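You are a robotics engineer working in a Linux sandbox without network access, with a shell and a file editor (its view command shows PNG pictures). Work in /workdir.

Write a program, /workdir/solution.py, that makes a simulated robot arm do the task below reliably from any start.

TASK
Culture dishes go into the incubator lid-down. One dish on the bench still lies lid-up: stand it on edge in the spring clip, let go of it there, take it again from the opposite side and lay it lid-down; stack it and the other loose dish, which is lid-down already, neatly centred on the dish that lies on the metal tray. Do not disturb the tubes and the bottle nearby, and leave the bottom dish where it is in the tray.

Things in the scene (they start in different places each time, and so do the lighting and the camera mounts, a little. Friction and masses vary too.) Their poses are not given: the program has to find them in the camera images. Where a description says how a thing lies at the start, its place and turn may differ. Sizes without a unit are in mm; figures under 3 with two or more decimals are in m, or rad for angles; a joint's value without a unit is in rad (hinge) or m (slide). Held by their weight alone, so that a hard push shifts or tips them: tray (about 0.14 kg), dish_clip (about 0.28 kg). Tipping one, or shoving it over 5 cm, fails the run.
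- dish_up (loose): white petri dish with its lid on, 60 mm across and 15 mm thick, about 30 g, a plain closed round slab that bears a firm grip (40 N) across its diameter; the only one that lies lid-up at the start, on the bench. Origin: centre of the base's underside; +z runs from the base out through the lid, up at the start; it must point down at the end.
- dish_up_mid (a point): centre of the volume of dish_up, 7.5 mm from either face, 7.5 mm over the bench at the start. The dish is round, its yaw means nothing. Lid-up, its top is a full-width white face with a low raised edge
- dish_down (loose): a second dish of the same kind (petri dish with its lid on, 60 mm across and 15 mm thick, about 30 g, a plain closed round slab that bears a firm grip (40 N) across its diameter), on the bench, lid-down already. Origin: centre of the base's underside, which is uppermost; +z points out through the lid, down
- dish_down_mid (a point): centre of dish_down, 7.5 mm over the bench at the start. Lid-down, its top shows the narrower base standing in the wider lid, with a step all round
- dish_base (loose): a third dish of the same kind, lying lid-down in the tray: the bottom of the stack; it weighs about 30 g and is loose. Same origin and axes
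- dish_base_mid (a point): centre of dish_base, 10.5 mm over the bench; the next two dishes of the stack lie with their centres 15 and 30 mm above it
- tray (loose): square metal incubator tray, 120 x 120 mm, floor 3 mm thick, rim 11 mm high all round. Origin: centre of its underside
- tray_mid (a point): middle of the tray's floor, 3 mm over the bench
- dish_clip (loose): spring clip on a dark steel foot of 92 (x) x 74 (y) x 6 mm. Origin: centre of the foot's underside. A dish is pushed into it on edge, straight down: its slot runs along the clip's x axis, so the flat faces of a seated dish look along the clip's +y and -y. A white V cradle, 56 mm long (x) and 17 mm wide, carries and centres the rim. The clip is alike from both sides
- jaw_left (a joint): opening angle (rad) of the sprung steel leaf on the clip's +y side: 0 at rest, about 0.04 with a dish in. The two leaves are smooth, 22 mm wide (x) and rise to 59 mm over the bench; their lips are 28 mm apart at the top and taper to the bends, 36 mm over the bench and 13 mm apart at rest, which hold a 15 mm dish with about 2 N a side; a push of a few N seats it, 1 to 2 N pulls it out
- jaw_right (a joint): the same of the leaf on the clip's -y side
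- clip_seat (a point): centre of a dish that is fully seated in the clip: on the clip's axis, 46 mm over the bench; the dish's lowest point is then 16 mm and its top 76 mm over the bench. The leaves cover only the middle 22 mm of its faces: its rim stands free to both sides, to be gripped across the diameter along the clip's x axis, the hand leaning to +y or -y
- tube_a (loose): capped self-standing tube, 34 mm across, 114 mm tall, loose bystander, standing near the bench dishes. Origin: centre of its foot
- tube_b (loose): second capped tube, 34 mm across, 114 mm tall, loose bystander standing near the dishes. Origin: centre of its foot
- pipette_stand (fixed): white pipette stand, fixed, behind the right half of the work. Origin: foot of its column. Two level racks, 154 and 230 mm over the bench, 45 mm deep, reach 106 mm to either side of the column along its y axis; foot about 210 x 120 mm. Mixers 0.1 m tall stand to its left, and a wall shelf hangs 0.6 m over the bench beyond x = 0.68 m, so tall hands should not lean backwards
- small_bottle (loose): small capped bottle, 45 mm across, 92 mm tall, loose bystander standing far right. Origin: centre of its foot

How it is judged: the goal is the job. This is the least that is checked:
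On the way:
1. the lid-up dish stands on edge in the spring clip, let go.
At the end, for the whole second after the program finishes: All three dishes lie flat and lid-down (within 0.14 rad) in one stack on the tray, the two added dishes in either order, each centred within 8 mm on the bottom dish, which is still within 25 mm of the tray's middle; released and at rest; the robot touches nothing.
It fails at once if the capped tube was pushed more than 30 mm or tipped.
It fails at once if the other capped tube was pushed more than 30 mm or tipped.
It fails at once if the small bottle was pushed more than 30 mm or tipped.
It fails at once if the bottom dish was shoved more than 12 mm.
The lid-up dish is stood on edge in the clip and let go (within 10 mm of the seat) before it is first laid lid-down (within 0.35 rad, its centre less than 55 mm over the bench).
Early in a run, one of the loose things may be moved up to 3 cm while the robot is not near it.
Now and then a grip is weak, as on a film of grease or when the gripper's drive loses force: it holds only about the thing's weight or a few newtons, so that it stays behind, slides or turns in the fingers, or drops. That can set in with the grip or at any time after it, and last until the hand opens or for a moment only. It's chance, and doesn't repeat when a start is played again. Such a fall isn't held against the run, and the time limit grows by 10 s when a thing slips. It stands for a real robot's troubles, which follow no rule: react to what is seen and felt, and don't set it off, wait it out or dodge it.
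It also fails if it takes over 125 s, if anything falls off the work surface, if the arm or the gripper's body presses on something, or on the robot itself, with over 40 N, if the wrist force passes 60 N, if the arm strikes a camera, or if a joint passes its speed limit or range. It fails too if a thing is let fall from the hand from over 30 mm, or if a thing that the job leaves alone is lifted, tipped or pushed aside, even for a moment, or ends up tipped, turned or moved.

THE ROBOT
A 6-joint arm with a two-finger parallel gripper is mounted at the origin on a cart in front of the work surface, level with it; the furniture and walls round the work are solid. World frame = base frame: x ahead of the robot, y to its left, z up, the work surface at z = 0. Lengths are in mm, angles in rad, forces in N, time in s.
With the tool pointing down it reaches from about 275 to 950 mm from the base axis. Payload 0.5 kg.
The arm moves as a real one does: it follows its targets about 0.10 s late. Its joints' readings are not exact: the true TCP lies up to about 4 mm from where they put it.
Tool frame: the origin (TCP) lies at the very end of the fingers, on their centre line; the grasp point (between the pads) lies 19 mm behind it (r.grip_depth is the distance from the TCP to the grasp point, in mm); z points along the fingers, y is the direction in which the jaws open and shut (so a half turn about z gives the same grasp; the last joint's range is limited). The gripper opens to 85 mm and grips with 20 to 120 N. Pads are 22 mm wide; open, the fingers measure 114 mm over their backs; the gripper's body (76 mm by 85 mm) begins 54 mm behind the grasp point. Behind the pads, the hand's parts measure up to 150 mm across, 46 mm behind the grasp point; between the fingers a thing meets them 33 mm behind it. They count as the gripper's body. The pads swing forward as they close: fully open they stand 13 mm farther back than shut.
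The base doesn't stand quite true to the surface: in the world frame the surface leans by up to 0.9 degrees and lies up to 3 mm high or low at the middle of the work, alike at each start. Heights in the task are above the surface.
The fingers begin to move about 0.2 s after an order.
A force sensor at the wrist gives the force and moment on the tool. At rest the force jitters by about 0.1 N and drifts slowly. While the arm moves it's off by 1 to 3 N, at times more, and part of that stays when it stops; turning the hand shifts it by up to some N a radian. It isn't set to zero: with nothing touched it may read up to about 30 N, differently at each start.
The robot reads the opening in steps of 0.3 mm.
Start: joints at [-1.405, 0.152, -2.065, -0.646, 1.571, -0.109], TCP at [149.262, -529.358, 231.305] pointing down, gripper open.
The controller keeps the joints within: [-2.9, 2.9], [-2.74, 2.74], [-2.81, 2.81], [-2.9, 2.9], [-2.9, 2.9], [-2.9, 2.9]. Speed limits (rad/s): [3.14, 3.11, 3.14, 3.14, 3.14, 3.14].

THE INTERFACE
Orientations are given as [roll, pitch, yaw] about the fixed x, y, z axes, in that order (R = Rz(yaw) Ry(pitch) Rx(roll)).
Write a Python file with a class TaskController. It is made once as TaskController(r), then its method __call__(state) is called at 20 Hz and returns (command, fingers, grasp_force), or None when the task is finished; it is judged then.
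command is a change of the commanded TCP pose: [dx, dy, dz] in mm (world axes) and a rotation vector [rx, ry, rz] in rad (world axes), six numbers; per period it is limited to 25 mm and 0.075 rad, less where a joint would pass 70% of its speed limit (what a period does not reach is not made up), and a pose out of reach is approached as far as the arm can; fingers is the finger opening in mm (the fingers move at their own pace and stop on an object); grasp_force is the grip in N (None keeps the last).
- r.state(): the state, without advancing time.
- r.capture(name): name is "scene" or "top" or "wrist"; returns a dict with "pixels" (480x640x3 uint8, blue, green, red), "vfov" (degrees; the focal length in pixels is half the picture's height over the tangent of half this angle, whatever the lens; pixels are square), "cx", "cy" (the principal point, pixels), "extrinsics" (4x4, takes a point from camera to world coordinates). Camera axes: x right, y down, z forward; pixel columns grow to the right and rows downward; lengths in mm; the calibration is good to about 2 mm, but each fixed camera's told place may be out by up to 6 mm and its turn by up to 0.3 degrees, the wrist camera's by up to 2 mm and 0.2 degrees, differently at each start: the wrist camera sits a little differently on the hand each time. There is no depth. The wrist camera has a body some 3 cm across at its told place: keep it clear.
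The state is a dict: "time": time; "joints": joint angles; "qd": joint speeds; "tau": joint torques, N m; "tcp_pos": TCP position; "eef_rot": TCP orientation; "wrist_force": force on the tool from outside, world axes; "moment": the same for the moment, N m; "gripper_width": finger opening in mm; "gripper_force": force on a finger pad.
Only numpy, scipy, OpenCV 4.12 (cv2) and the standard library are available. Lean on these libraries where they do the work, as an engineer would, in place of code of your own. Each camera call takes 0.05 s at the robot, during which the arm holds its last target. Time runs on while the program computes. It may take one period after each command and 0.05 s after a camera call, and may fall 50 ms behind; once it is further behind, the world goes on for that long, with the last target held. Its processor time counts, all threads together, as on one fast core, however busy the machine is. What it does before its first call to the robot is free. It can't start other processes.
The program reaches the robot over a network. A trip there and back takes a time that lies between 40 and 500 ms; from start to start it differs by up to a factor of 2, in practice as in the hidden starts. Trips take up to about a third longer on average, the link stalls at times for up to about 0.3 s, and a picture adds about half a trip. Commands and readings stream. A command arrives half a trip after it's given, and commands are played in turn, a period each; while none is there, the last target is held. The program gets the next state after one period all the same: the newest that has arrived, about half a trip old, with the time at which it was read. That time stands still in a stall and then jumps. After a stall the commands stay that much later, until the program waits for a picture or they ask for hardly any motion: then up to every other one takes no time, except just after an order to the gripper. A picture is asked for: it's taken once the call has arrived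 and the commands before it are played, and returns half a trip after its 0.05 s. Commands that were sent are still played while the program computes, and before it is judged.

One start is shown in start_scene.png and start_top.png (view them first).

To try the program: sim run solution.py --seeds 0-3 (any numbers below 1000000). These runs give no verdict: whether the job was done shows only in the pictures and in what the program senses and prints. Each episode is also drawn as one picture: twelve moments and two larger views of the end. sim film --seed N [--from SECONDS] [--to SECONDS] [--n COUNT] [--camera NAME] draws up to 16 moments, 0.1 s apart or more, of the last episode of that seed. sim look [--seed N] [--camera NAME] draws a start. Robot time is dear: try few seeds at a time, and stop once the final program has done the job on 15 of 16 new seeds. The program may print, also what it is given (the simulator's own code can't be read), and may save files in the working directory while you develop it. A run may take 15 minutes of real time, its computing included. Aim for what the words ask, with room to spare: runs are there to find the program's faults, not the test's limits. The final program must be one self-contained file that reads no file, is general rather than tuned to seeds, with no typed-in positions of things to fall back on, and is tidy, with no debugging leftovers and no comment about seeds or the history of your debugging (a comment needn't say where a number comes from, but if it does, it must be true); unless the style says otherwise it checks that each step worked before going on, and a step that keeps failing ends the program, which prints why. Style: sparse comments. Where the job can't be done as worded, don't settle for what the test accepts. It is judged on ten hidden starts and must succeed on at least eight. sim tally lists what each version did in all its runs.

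View /workdir/start_scene.png

View /workdir/start_top.png

```bash
cd /workdir; ls -la; sim --help; sim run --help; sim look --help; sim film --help; nproc; python3 -V
```

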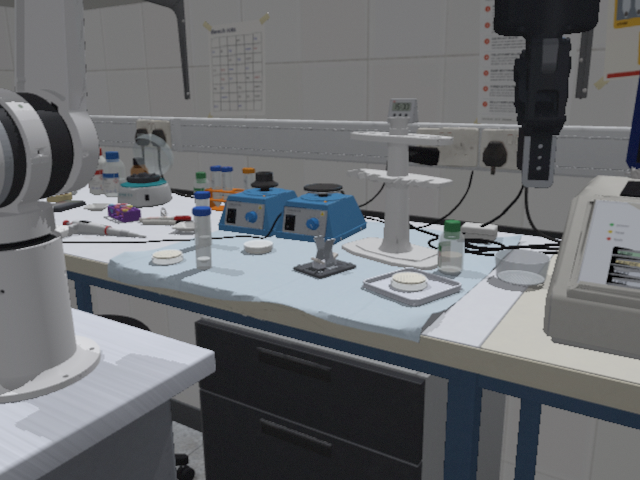

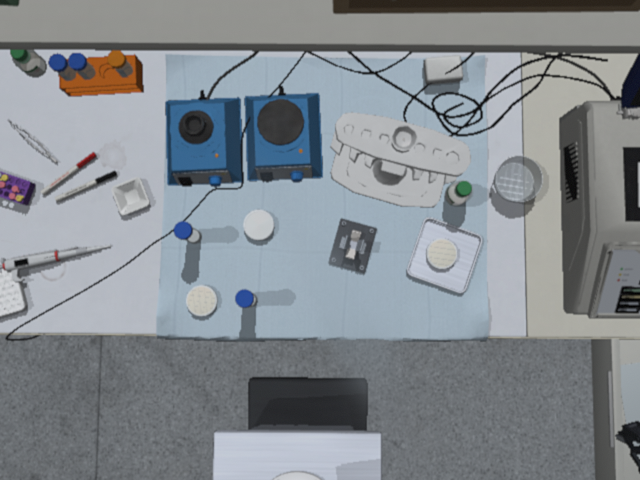

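```text
total 764
drwxr-xr-x  3 agent agent   4096 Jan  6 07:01 .
drwxr-xr-x 23 root  root    4096 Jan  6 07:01 ..
drwxr-xr-x  2 agent agent   4096 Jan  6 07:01 pics
-rw-r--r--  1 agent agent 397029 Jan  1  1970 start_scene.png
-rw-r--r--  1 agent agent 371381 Jan  1  1970 start_top.png
usage: sim [-h] {run,look,film,tally} ...

positional arguments:
  {run,look,film,tally}

options:
  -h, --help            show this help message and exit
usage: sim run [-h] [--seeds SEEDS] [--film] program

positional arguments:
  program

options:
  -h, --help     show this help message and exit
  --seeds SEEDS
  --film
usage: sim look [-h] [--seed SEED] [--camera CAMERA]

options:
  -h, --help       show this help message and exit
  --seed SEED
  --camera CAMERA
usage: sim film [-h] [--seed SEED] [--from START] [--to STOP] [--n N]
                [--camera CAMERA]

options:
  -h, --help       show this help message and exit
  --seed SEED
  --from START
  --to STOP
  --n N
  --camera CAMERA
4
Python 3.13.15
```

```bash
cd /workdir; for s in 1 2 3 4 5 6 7 8; do sim look --seed $s --camera top; done; sim look --seed 1 --camera wrist; sim look --seed 1; ls pics; sim tally
```

```text
picture: /workdir/pics/look_1.png
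picture: /workdir/pics/look_2.png
picture: /workdir/pics/look_3.png
picture: /workdir/pics/look_4.png
picture: /workdir/pics/look_5.png
picture: /workdir/pics/look_6.png
picture: /workdir/pics/look_7.png
picture: /workdir/pics/look_8.png
picture: /workdir/pics/look_9.png
picture: /workdir/pics/look_10.png
look_1.png
look_10.png
look_2.png
look_3.png
look_4.png
look_5.png
look_6.png
look_7.png
look_8.png
look_9.png
no runs yet
```

```bash
cd /workdir; python3 -c "
import cv2,numpy as np
ims=[cv2.imread(f'pics/look_{i}.png') for i in range(1,9)]
print(ims[0].shape)
ims=[cv2.resize(i[70:370,130:550],None,fx=1.4,fy=1.4,interpolation=cv2.INTER_CUBIC) for i in ims]
ims.append(ims[0]*0)
cv2.imwrite('m.png',np.vstack([np.hstack(ims[i:i+3]) for i in (0,3,6)]))
"
```

View /workdir/m.png

View /workdir/pics/look_9.png

```text
(480, 640, 3)
```

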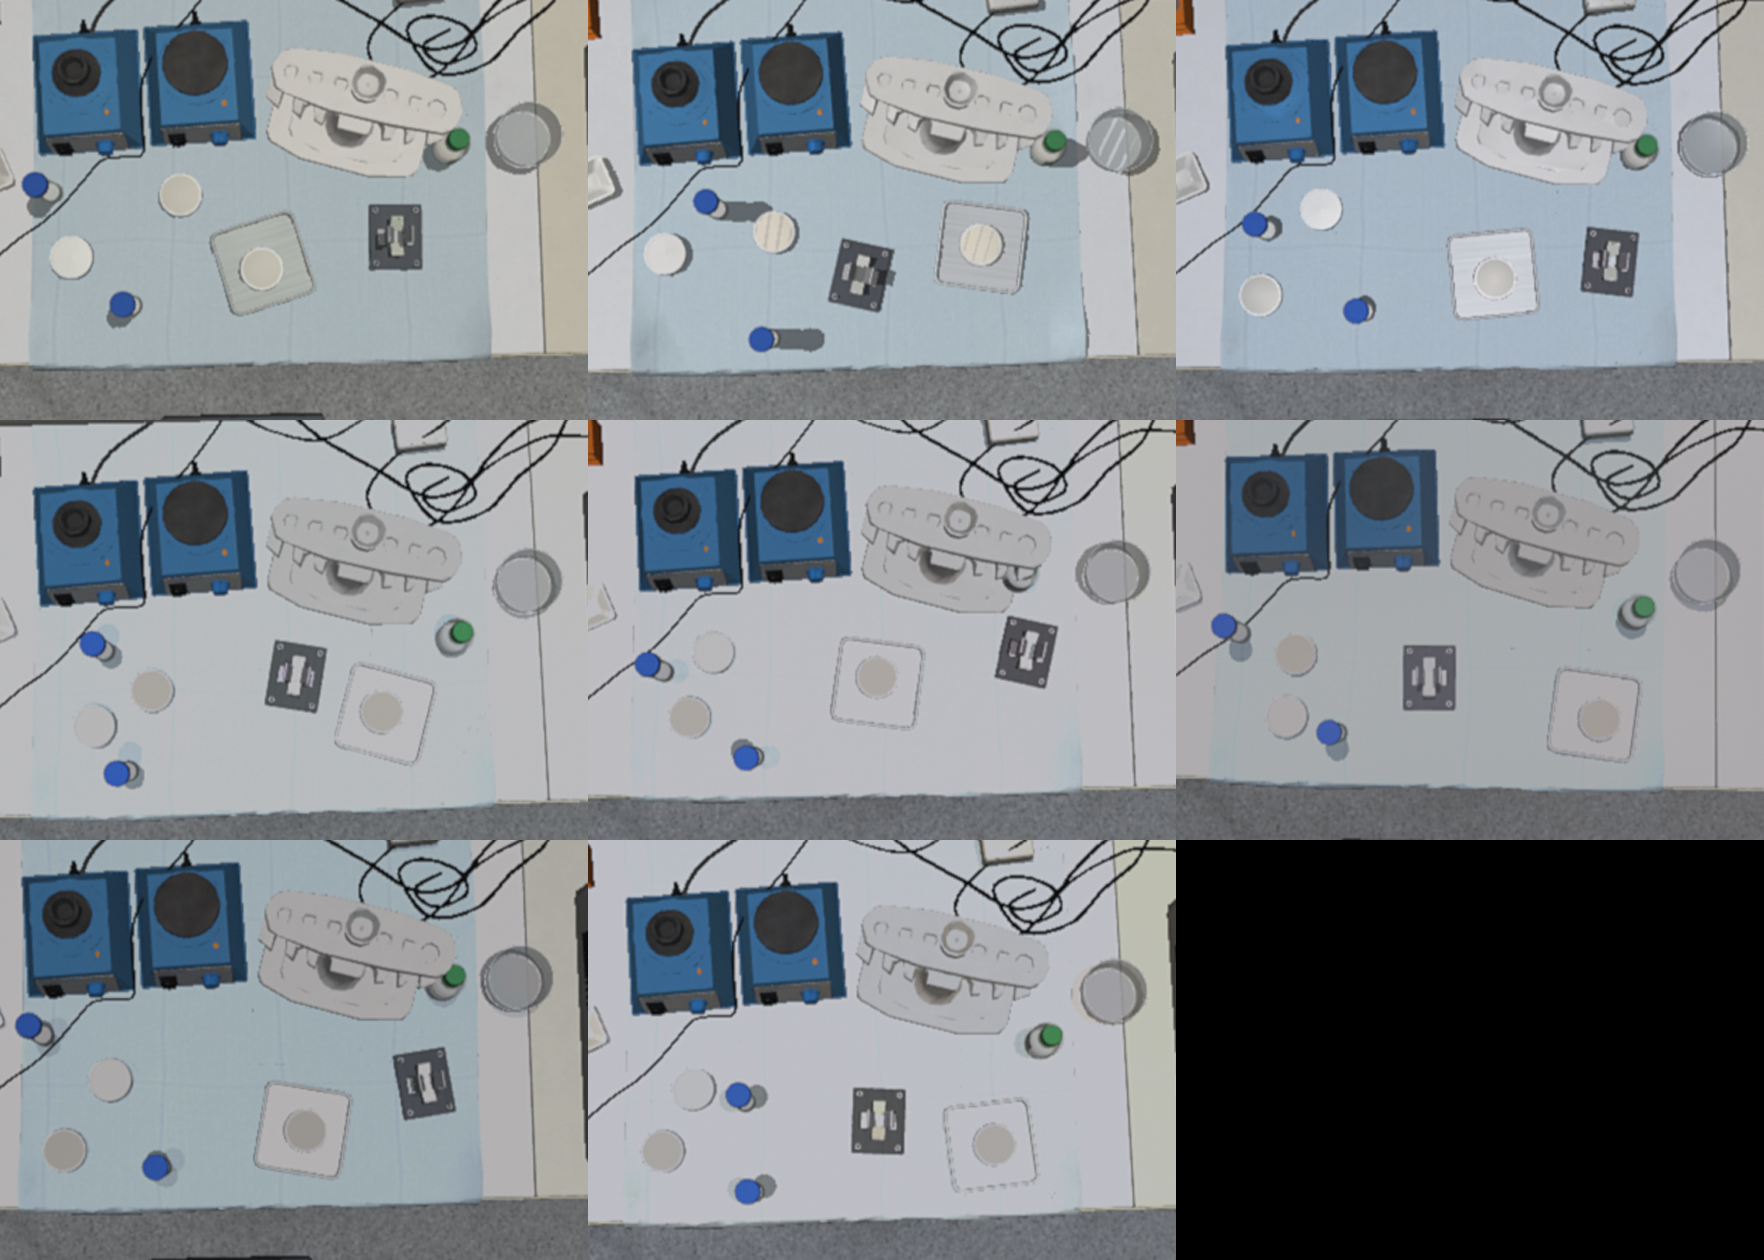

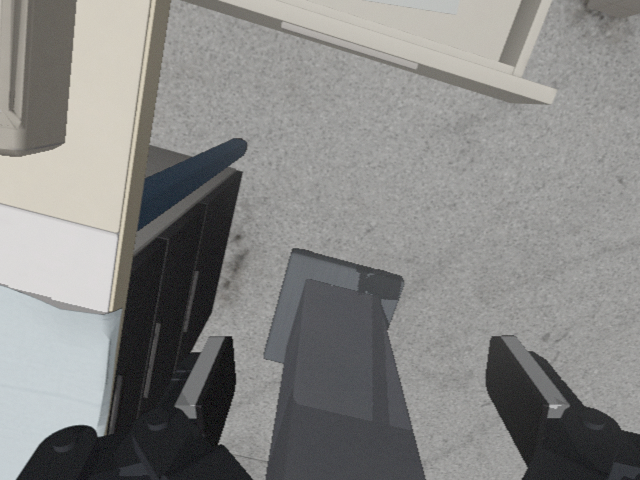

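```bash
mkdir -p /workdir/d; cd /workdir; cat > probe.py <<'E'
import numpy as np, pickle, time
from scipy.spatial.transform import Rotation as Rot
def rz(a): return Rot.from_euler('z',a).as_matrix()
DOWN=np.diag([1.,-1,-1])
class TaskController:
    def __init__(s,r):
        s.r=r; st=r.state(); s.st=st; print(st, r.grip_depth)
        s.p=np.array(st['tcp_pos'],float); s.R=Rot.from_euler('xyz',st['eef_rot']).as_matrix()
        s.w=85; s.log=[]; s.pics=[]; s.g=s.run()
    def __call__(s,st):
        s.st=st; s.log.append((st,s.p.copy(),s.R.copy(),s.w))
        c=next(s.g,None)
        if c is None:
            pickle.dump((s.log,s.pics),open('d/probe_%d.pkl'%int(time.time()*10),'wb')); return None
        return c,s.w,40
    def move(s,p,R,T):
        n=int(T*20); p0=s.p.copy(); rv=Rot.from_matrix(R@s.R.T).as_rotvec(); u0=0
        for i in range(1,n+1):
            u=(1-np.cos(np.pi*i/n))/2; d=(np.array(p)-p0)*(u-u0); w=rv*(u-u0); u0=u
            s.p=s.p+d; s.R=Rot.from_rotvec(w).as_matrix()@s.R
            yield np.r_[d,w]
    def wait(s,T):
        for i in range(int(T*20)): yield np.zeros(6)
    def pic(s,n):
        t=s.st['time']; c=s.r.capture(n); c['name']=n; c['p']=s.p.copy(); c['R']=s.R.copy(); c['st']=s.r.state(); c['w']=s.w; s.pics.append(c)
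        print(n,t,c['st']['time'],np.round(s.p-c['st']['tcp_pos'],2),np.round(c['st']['joints'],2))
        yield np.zeros(6)
    def run(s):
        for n in('top','scene','wrist'): yield from s.pic(n)
        R0=s.R.copy(); yaw=s.st['eef_rot'][2]
        F=rz(np.round((yaw+1.4)/(np.pi/2))*np.pi/2)@DOWN
        print(F)
        yield from s.move([300,-300,300],rz(.7)@R0,2)
        for p,a in(([380,-170,220],0),([380,0,220],0),([380,170,220],0),([420,170,150],np.pi/2),([420,0,150],np.pi/2),([420,-130,150],np.pi/2)):
            yield from s.move(p,rz(a)@F,2); yield from s.wait(.4); yield from s.pic('wrist')
        for w in(70,60,30,0,85):
            s.w=w; yield from s.wait(1.2); yield from s.pic('wrist')
        for a in(.78,-.78):
            yield from s.move([400,-50,150],Rot.from_euler('x',a).as_matrix()@rz(np.pi/2)@F,2.5); yield from s.wait(.4)
            for n in('top','scene','wrist'): yield from s.pic(n)
        yield from s.move([400,0,250],Rot.from_euler('y',-.6).as_matrix()@F,2.5); yield from s.wait(.4); yield from s.pic('wrist')
E
sim run probe.py --seeds 5; ls d pics
```

```text
seed 5: ran (42.51 s)
  peaks (forces smoothed over 0.04 s; joint_speed as a share of its limit): {'wrist_N': 0.68, 'joint_speed': 0.38}
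  printed:
    {'time': 0.0, 'joints': array([-1.40518121,  0.15213496, -2.06586947, -0.64538124,  1.57081822,
           -0.10923106]), 'qd': array([ 0.00060677,  0.0023716 , -0.00139472, -0.00245303,  0.00022831,
           -0.00031154]), 'tau': array([ -0.06271743, -16.47958698,   9.68176969,  -2.04447604,
            -0.04904573,   0.01662086]), 'tcp_pos': array([ 149.19086513, -528.84464707,  230.64214009]), 'eef_rot': array([-3.14137173e+00,  1.81359307e-03, -1.29594996e+00]), 'wrist_force': array([  4.3516028 , -22.21574569,  -4.33238944]), 'moment': array([-1.51169554, -0.15987256, -0.70984631]), 'gripper_force': 0.0, 'gripper_width': 85.39999999999999} 18.700000000000003
    top 0.0 0.2917 [ 0.03 -0.    0.02] [-1.41  0.15 -2.07 -0.65  1.57 -0.11]
    scene 0.3417 0.725 [ 0.02 -0.03  0.04] [-1.41  0.15 -2.07 -0.65  1.57 -0.11]
    wrist 0.7917 1.2 [ 0.04 -0.01  0.  ] [-1.41  0.15 -2.07 -0.65  1.57 -0.11]
    [[ 1.  0.  0.]
     [ 0. -1.  0.]
     [ 0.  0. -1.]]
    wrist 5.65 6.075 [-0.1   0.55 -0.7 ] [-0.57 -0.14 -2.39 -0.68  1.57 -0.57]
    wrist 8.5333 8.95 [-0.08  0.52 -0.66] [-0.16 -0.24 -2.47 -0.66  1.57 -0.16]
    wrist 11.4 11.825 [-0.    0.56 -0.62] [ 0.28 -0.14 -2.39 -0.68  1.57  0.28]
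    wrist 14.275 14.6917 [-0.16  0.51 -0.58] [ 0.25  0.12 -2.39 -0.93  1.57 -1.32]
    wrist 17.1417 17.5667 [-0.09  0.46 -0.67] [-0.15  0.05 -2.46 -0.94  1.57 -1.72]
    wrist 20.0 20.4417 [-0.07  0.45 -0.64] [-0.44  0.09 -2.42 -0.94  1.57 -2.01]
    wrist 21.7 22.125 [-0.06  0.49 -0.65] [-0.44  0.09 -2.42 -0.94  1.57 -2.01]
    wrist 23.35 23.7917 [-0.06  0.49 -0.64] [-0.44  0.09 -2.42 -0.94  1.57 -2.01]
    wrist 25.0417 25.475 [-0.07  0.48 -0.65] [-0.44  0.09 -2.42 -0.94  1.57 -2.01]
    wrist 26.7167 27.1417 [-0.07  0.5  -0.66] [-0.44  0.09 -2.42 -0.94  1.57 -2.01]
    wrist 28.3917 28.8167 [-0.05  0.48 -0.65] [-0.44  0.09 -2.42 -0.94  1.57 -2.01]
    top 31.7667 32.2 [-0.09  0.49 -0.72] [-0.6   0.11 -2.34 -0.37  2.19 -2.34]
    scene 32.2417 32.6333 [-0.09  0.51 -0.72] [-0.6   0.11 -2.34 -0.37  2.19 -2.34]
    wrist 32.6917 33.1083 [-0.1   0.49 -0.72] [-0.6   0.11 -2.34 -0.37  2.19 -2.34]
    top 36.05 36.4667 [-0.03  0.6  -0.78] [ 0.1   0.19 -2.52 -1.04  0.8  -1.43]
    scene 36.5083 36.925 [-0.07  0.51 -0.66] [ 0.1   0.19 -2.52 -1.04  0.8  -1.43]
    wrist 36.9583 37.5417 [-0.07  0.5  -0.67] [ 0.1   0.19 -2.52 -1.04  0.8  -1.43]
    wrist 40.4917 40.9167 [-0.19  0.56 -0.85] [-0.22 -0.16 -2.75 -1.62  1.69 -0.18]
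seed 5 drawn, picture: /workdir/pics/film_1_5.png
1 run
d:
probe_17992189966.pkl

pics:
film_1_5.png
look_1.png
look_10.png
look_2.png
look_3.png
look_4.png
look_5.png
look_6.png
look_7.png
look_8.png
look_9.png
```

```bash
cd /workdir; cat > an1.py <<'E'
import pickle,glob,numpy as np,cv2
from scipy.spatial.transform import Rotation as Rot
np.set_printoptions(precision=3,suppress=True,linewidth=150)
log,pics=pickle.load(open(sorted(glob.glob('d/probe_*'))[0],'rb'))
for i,c in enumerate(pics):
    E=np.array(c['extrinsics']); st=c['st']; R=Rot.from_euler('xyz',st['eef_rot']).as_matrix()
    print(i,c['name'],c['vfov'],c['cx'],c['cy'],st['gripper_width'],st['wrist_force'])
    if c['name']=='wrist': print('   ',R.T@(E[:3,3]-st['tcp_pos']),Rot.from_matrix(R.T@E[:3,:3]).as_euler('xyz',degrees=True))
    elif i<2: print(E)
print(pics[0].keys())
ims=[c['pixels'] for c in pics]
cv2.imwrite('m.png',np.vstack([np.hstack(ims[i:i+3]) for i in (3,6,9)]))
cv2.imwrite('m2.png',np.vstack([np.hstack(ims[i:i+3]) for i in (14,17)]))
E
python3 an1.py
```

View /workdir/m.png

View /workdir/m2.png

```text
0 top 37.8002119354744 323.5695230218432 235.2448779583672 85.39999999999999 [  4.464 -22.107  -4.388]
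[[  -0.02    -0.993    0.113  371.43 ]
 [  -1.       0.02    -0.001  -52.727]
 [  -0.001   -0.113   -0.994 1387.959]
 [   0.       0.       0.       1.   ]]
1 scene 45.60548133356833 315.01797044307165 235.8491777190835 85.39999999999999 [  4.436 -22.24   -4.336]
[[   0.535   -0.194    0.822 -333.274]
 [  -0.845   -0.109    0.524 -598.572]
 [  -0.012   -0.975   -0.222  312.181]
 [   0.       0.       0.       1.   ]]
2 wrist 57.08290824545249 328.92986835817214 246.52370533560367 85.09499999999998 [  4.233 -22.405  -4.455]
    [  82.005  -11.776 -142.706] [-18.857  -0.087  90.014]
3 wrist 57.08290824545249 328.92986835817214 246.52370533560367 85.09499999999998 [  4.638 -23.273  -4.503]
    [  81.99   -11.729 -142.732] [-18.855  -0.086  90.019]
4 wrist 57.08290824545249 328.92986835817214 246.52370533560367 85.09499999999998 [  4.477 -22.541  -4.135]
    [  82.001  -11.759 -142.724] [-18.856  -0.094  90.016]
5 wrist 57.08290824545249 328.92986835817214 246.52370533560367 85.09499999999998 [  4.62  -22.597  -4.53 ]
    [  82.001  -11.74  -142.708] [-18.858  -0.086  90.017]
6 wrist 57.08290824545249 328.92986835817214 246.52370533560367 85.09499999999998 [  4.68  -22.987  -4.614]
    [  82.183  -11.859 -142.707] [-18.868  -0.082  89.99 ]
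7 wrist 57.08290824545249 328.92986835817214 246.52370533560367 85.09499999999998 [  4.467 -22.927  -4.487]
    [  81.997  -11.749 -142.717] [-18.857  -0.087  90.018]
8 wrist 57.08290824545249 328.92986835817214 246.52370533560367 85.09499999999998 [  4.615 -23.109  -4.392]
    [  81.999  -11.742 -142.73 ] [-18.856  -0.086  90.016]
9 wrist 57.08290824545249 328.92986835817214 246.52370533560367 70.14999999999999 [  4.777 -23.34   -4.361]
    [  82.002  -11.747 -142.722] [-18.858  -0.087  90.015]
10 wrist 57.08290824545249 328.92986835817214 246.52370533560367 60.085 [  4.854 -23.207  -4.138]
    [  82.001  -11.753 -142.725] [-18.859  -0.086  90.015]
11 wrist 57.08290824545249 328.92986835817214 246.52370533560367 29.89 [  4.814 -23.07   -4.317]
    [  81.994  -11.754 -142.723] [-18.858  -0.087  90.018]
12 wrist 57.08290824545249 328.92986835817214 246.52370533560367 0.0 [  4.903 -23.008  -4.384]
    [  82.013  -11.749 -142.711] [-18.856  -0.09   90.014]
13 wrist 57.08290824545249 328.92986835817214 246.52370533560367 85.09499999999998 [  4.64  -23.076  -4.282]
    [  81.995  -11.741 -142.719] [-18.858  -0.087  90.015]
14 top 37.8002119354744 323.5695230218432 235.2448779583672 85.09499999999998 [  4.41  -23.661  -4.737]
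15 scene 45.60548133356833 315.01797044307165 235.8491777190835 85.09499999999998 [  4.467 -23.562  -4.644]
16 wrist 57.08290824545249 328.92986835817214 246.52370533560367 85.09499999999998 [  4.324 -23.671  -4.827]
    [  81.99   -11.749 -142.72 ] [-18.856  -0.087  90.019]
17 top 37.8002119354744 323.5695230218432 235.2448779583672 85.09499999999998 [  4.982 -22.231  -4.158]
18 scene 45.60548133356833 315.01797044307165 235.8491777190835 85.09499999999998 [  5.123 -22.4    -4.254]
19 wrist 57.08290824545249 328.92986835817214 246.52370533560367 85.09499999999998 [  4.932 -22.507  -4.24 ]
    [  81.991  -11.743 -142.718] [-18.855  -0.087  90.02 ]
20 wrist 57.08290824545249 328.92986835817214 246.52370533560367 85.09499999999998 [  3.814 -22.929  -4.156]
    [  82.24   -11.806 -142.949] [-18.82   -0.086  90.002]
dict_keys(['pixels', 'vfov', 'cx', 'cy', 'extrinsics', 'name', 'p', 'R', 'st', 'w'])
```

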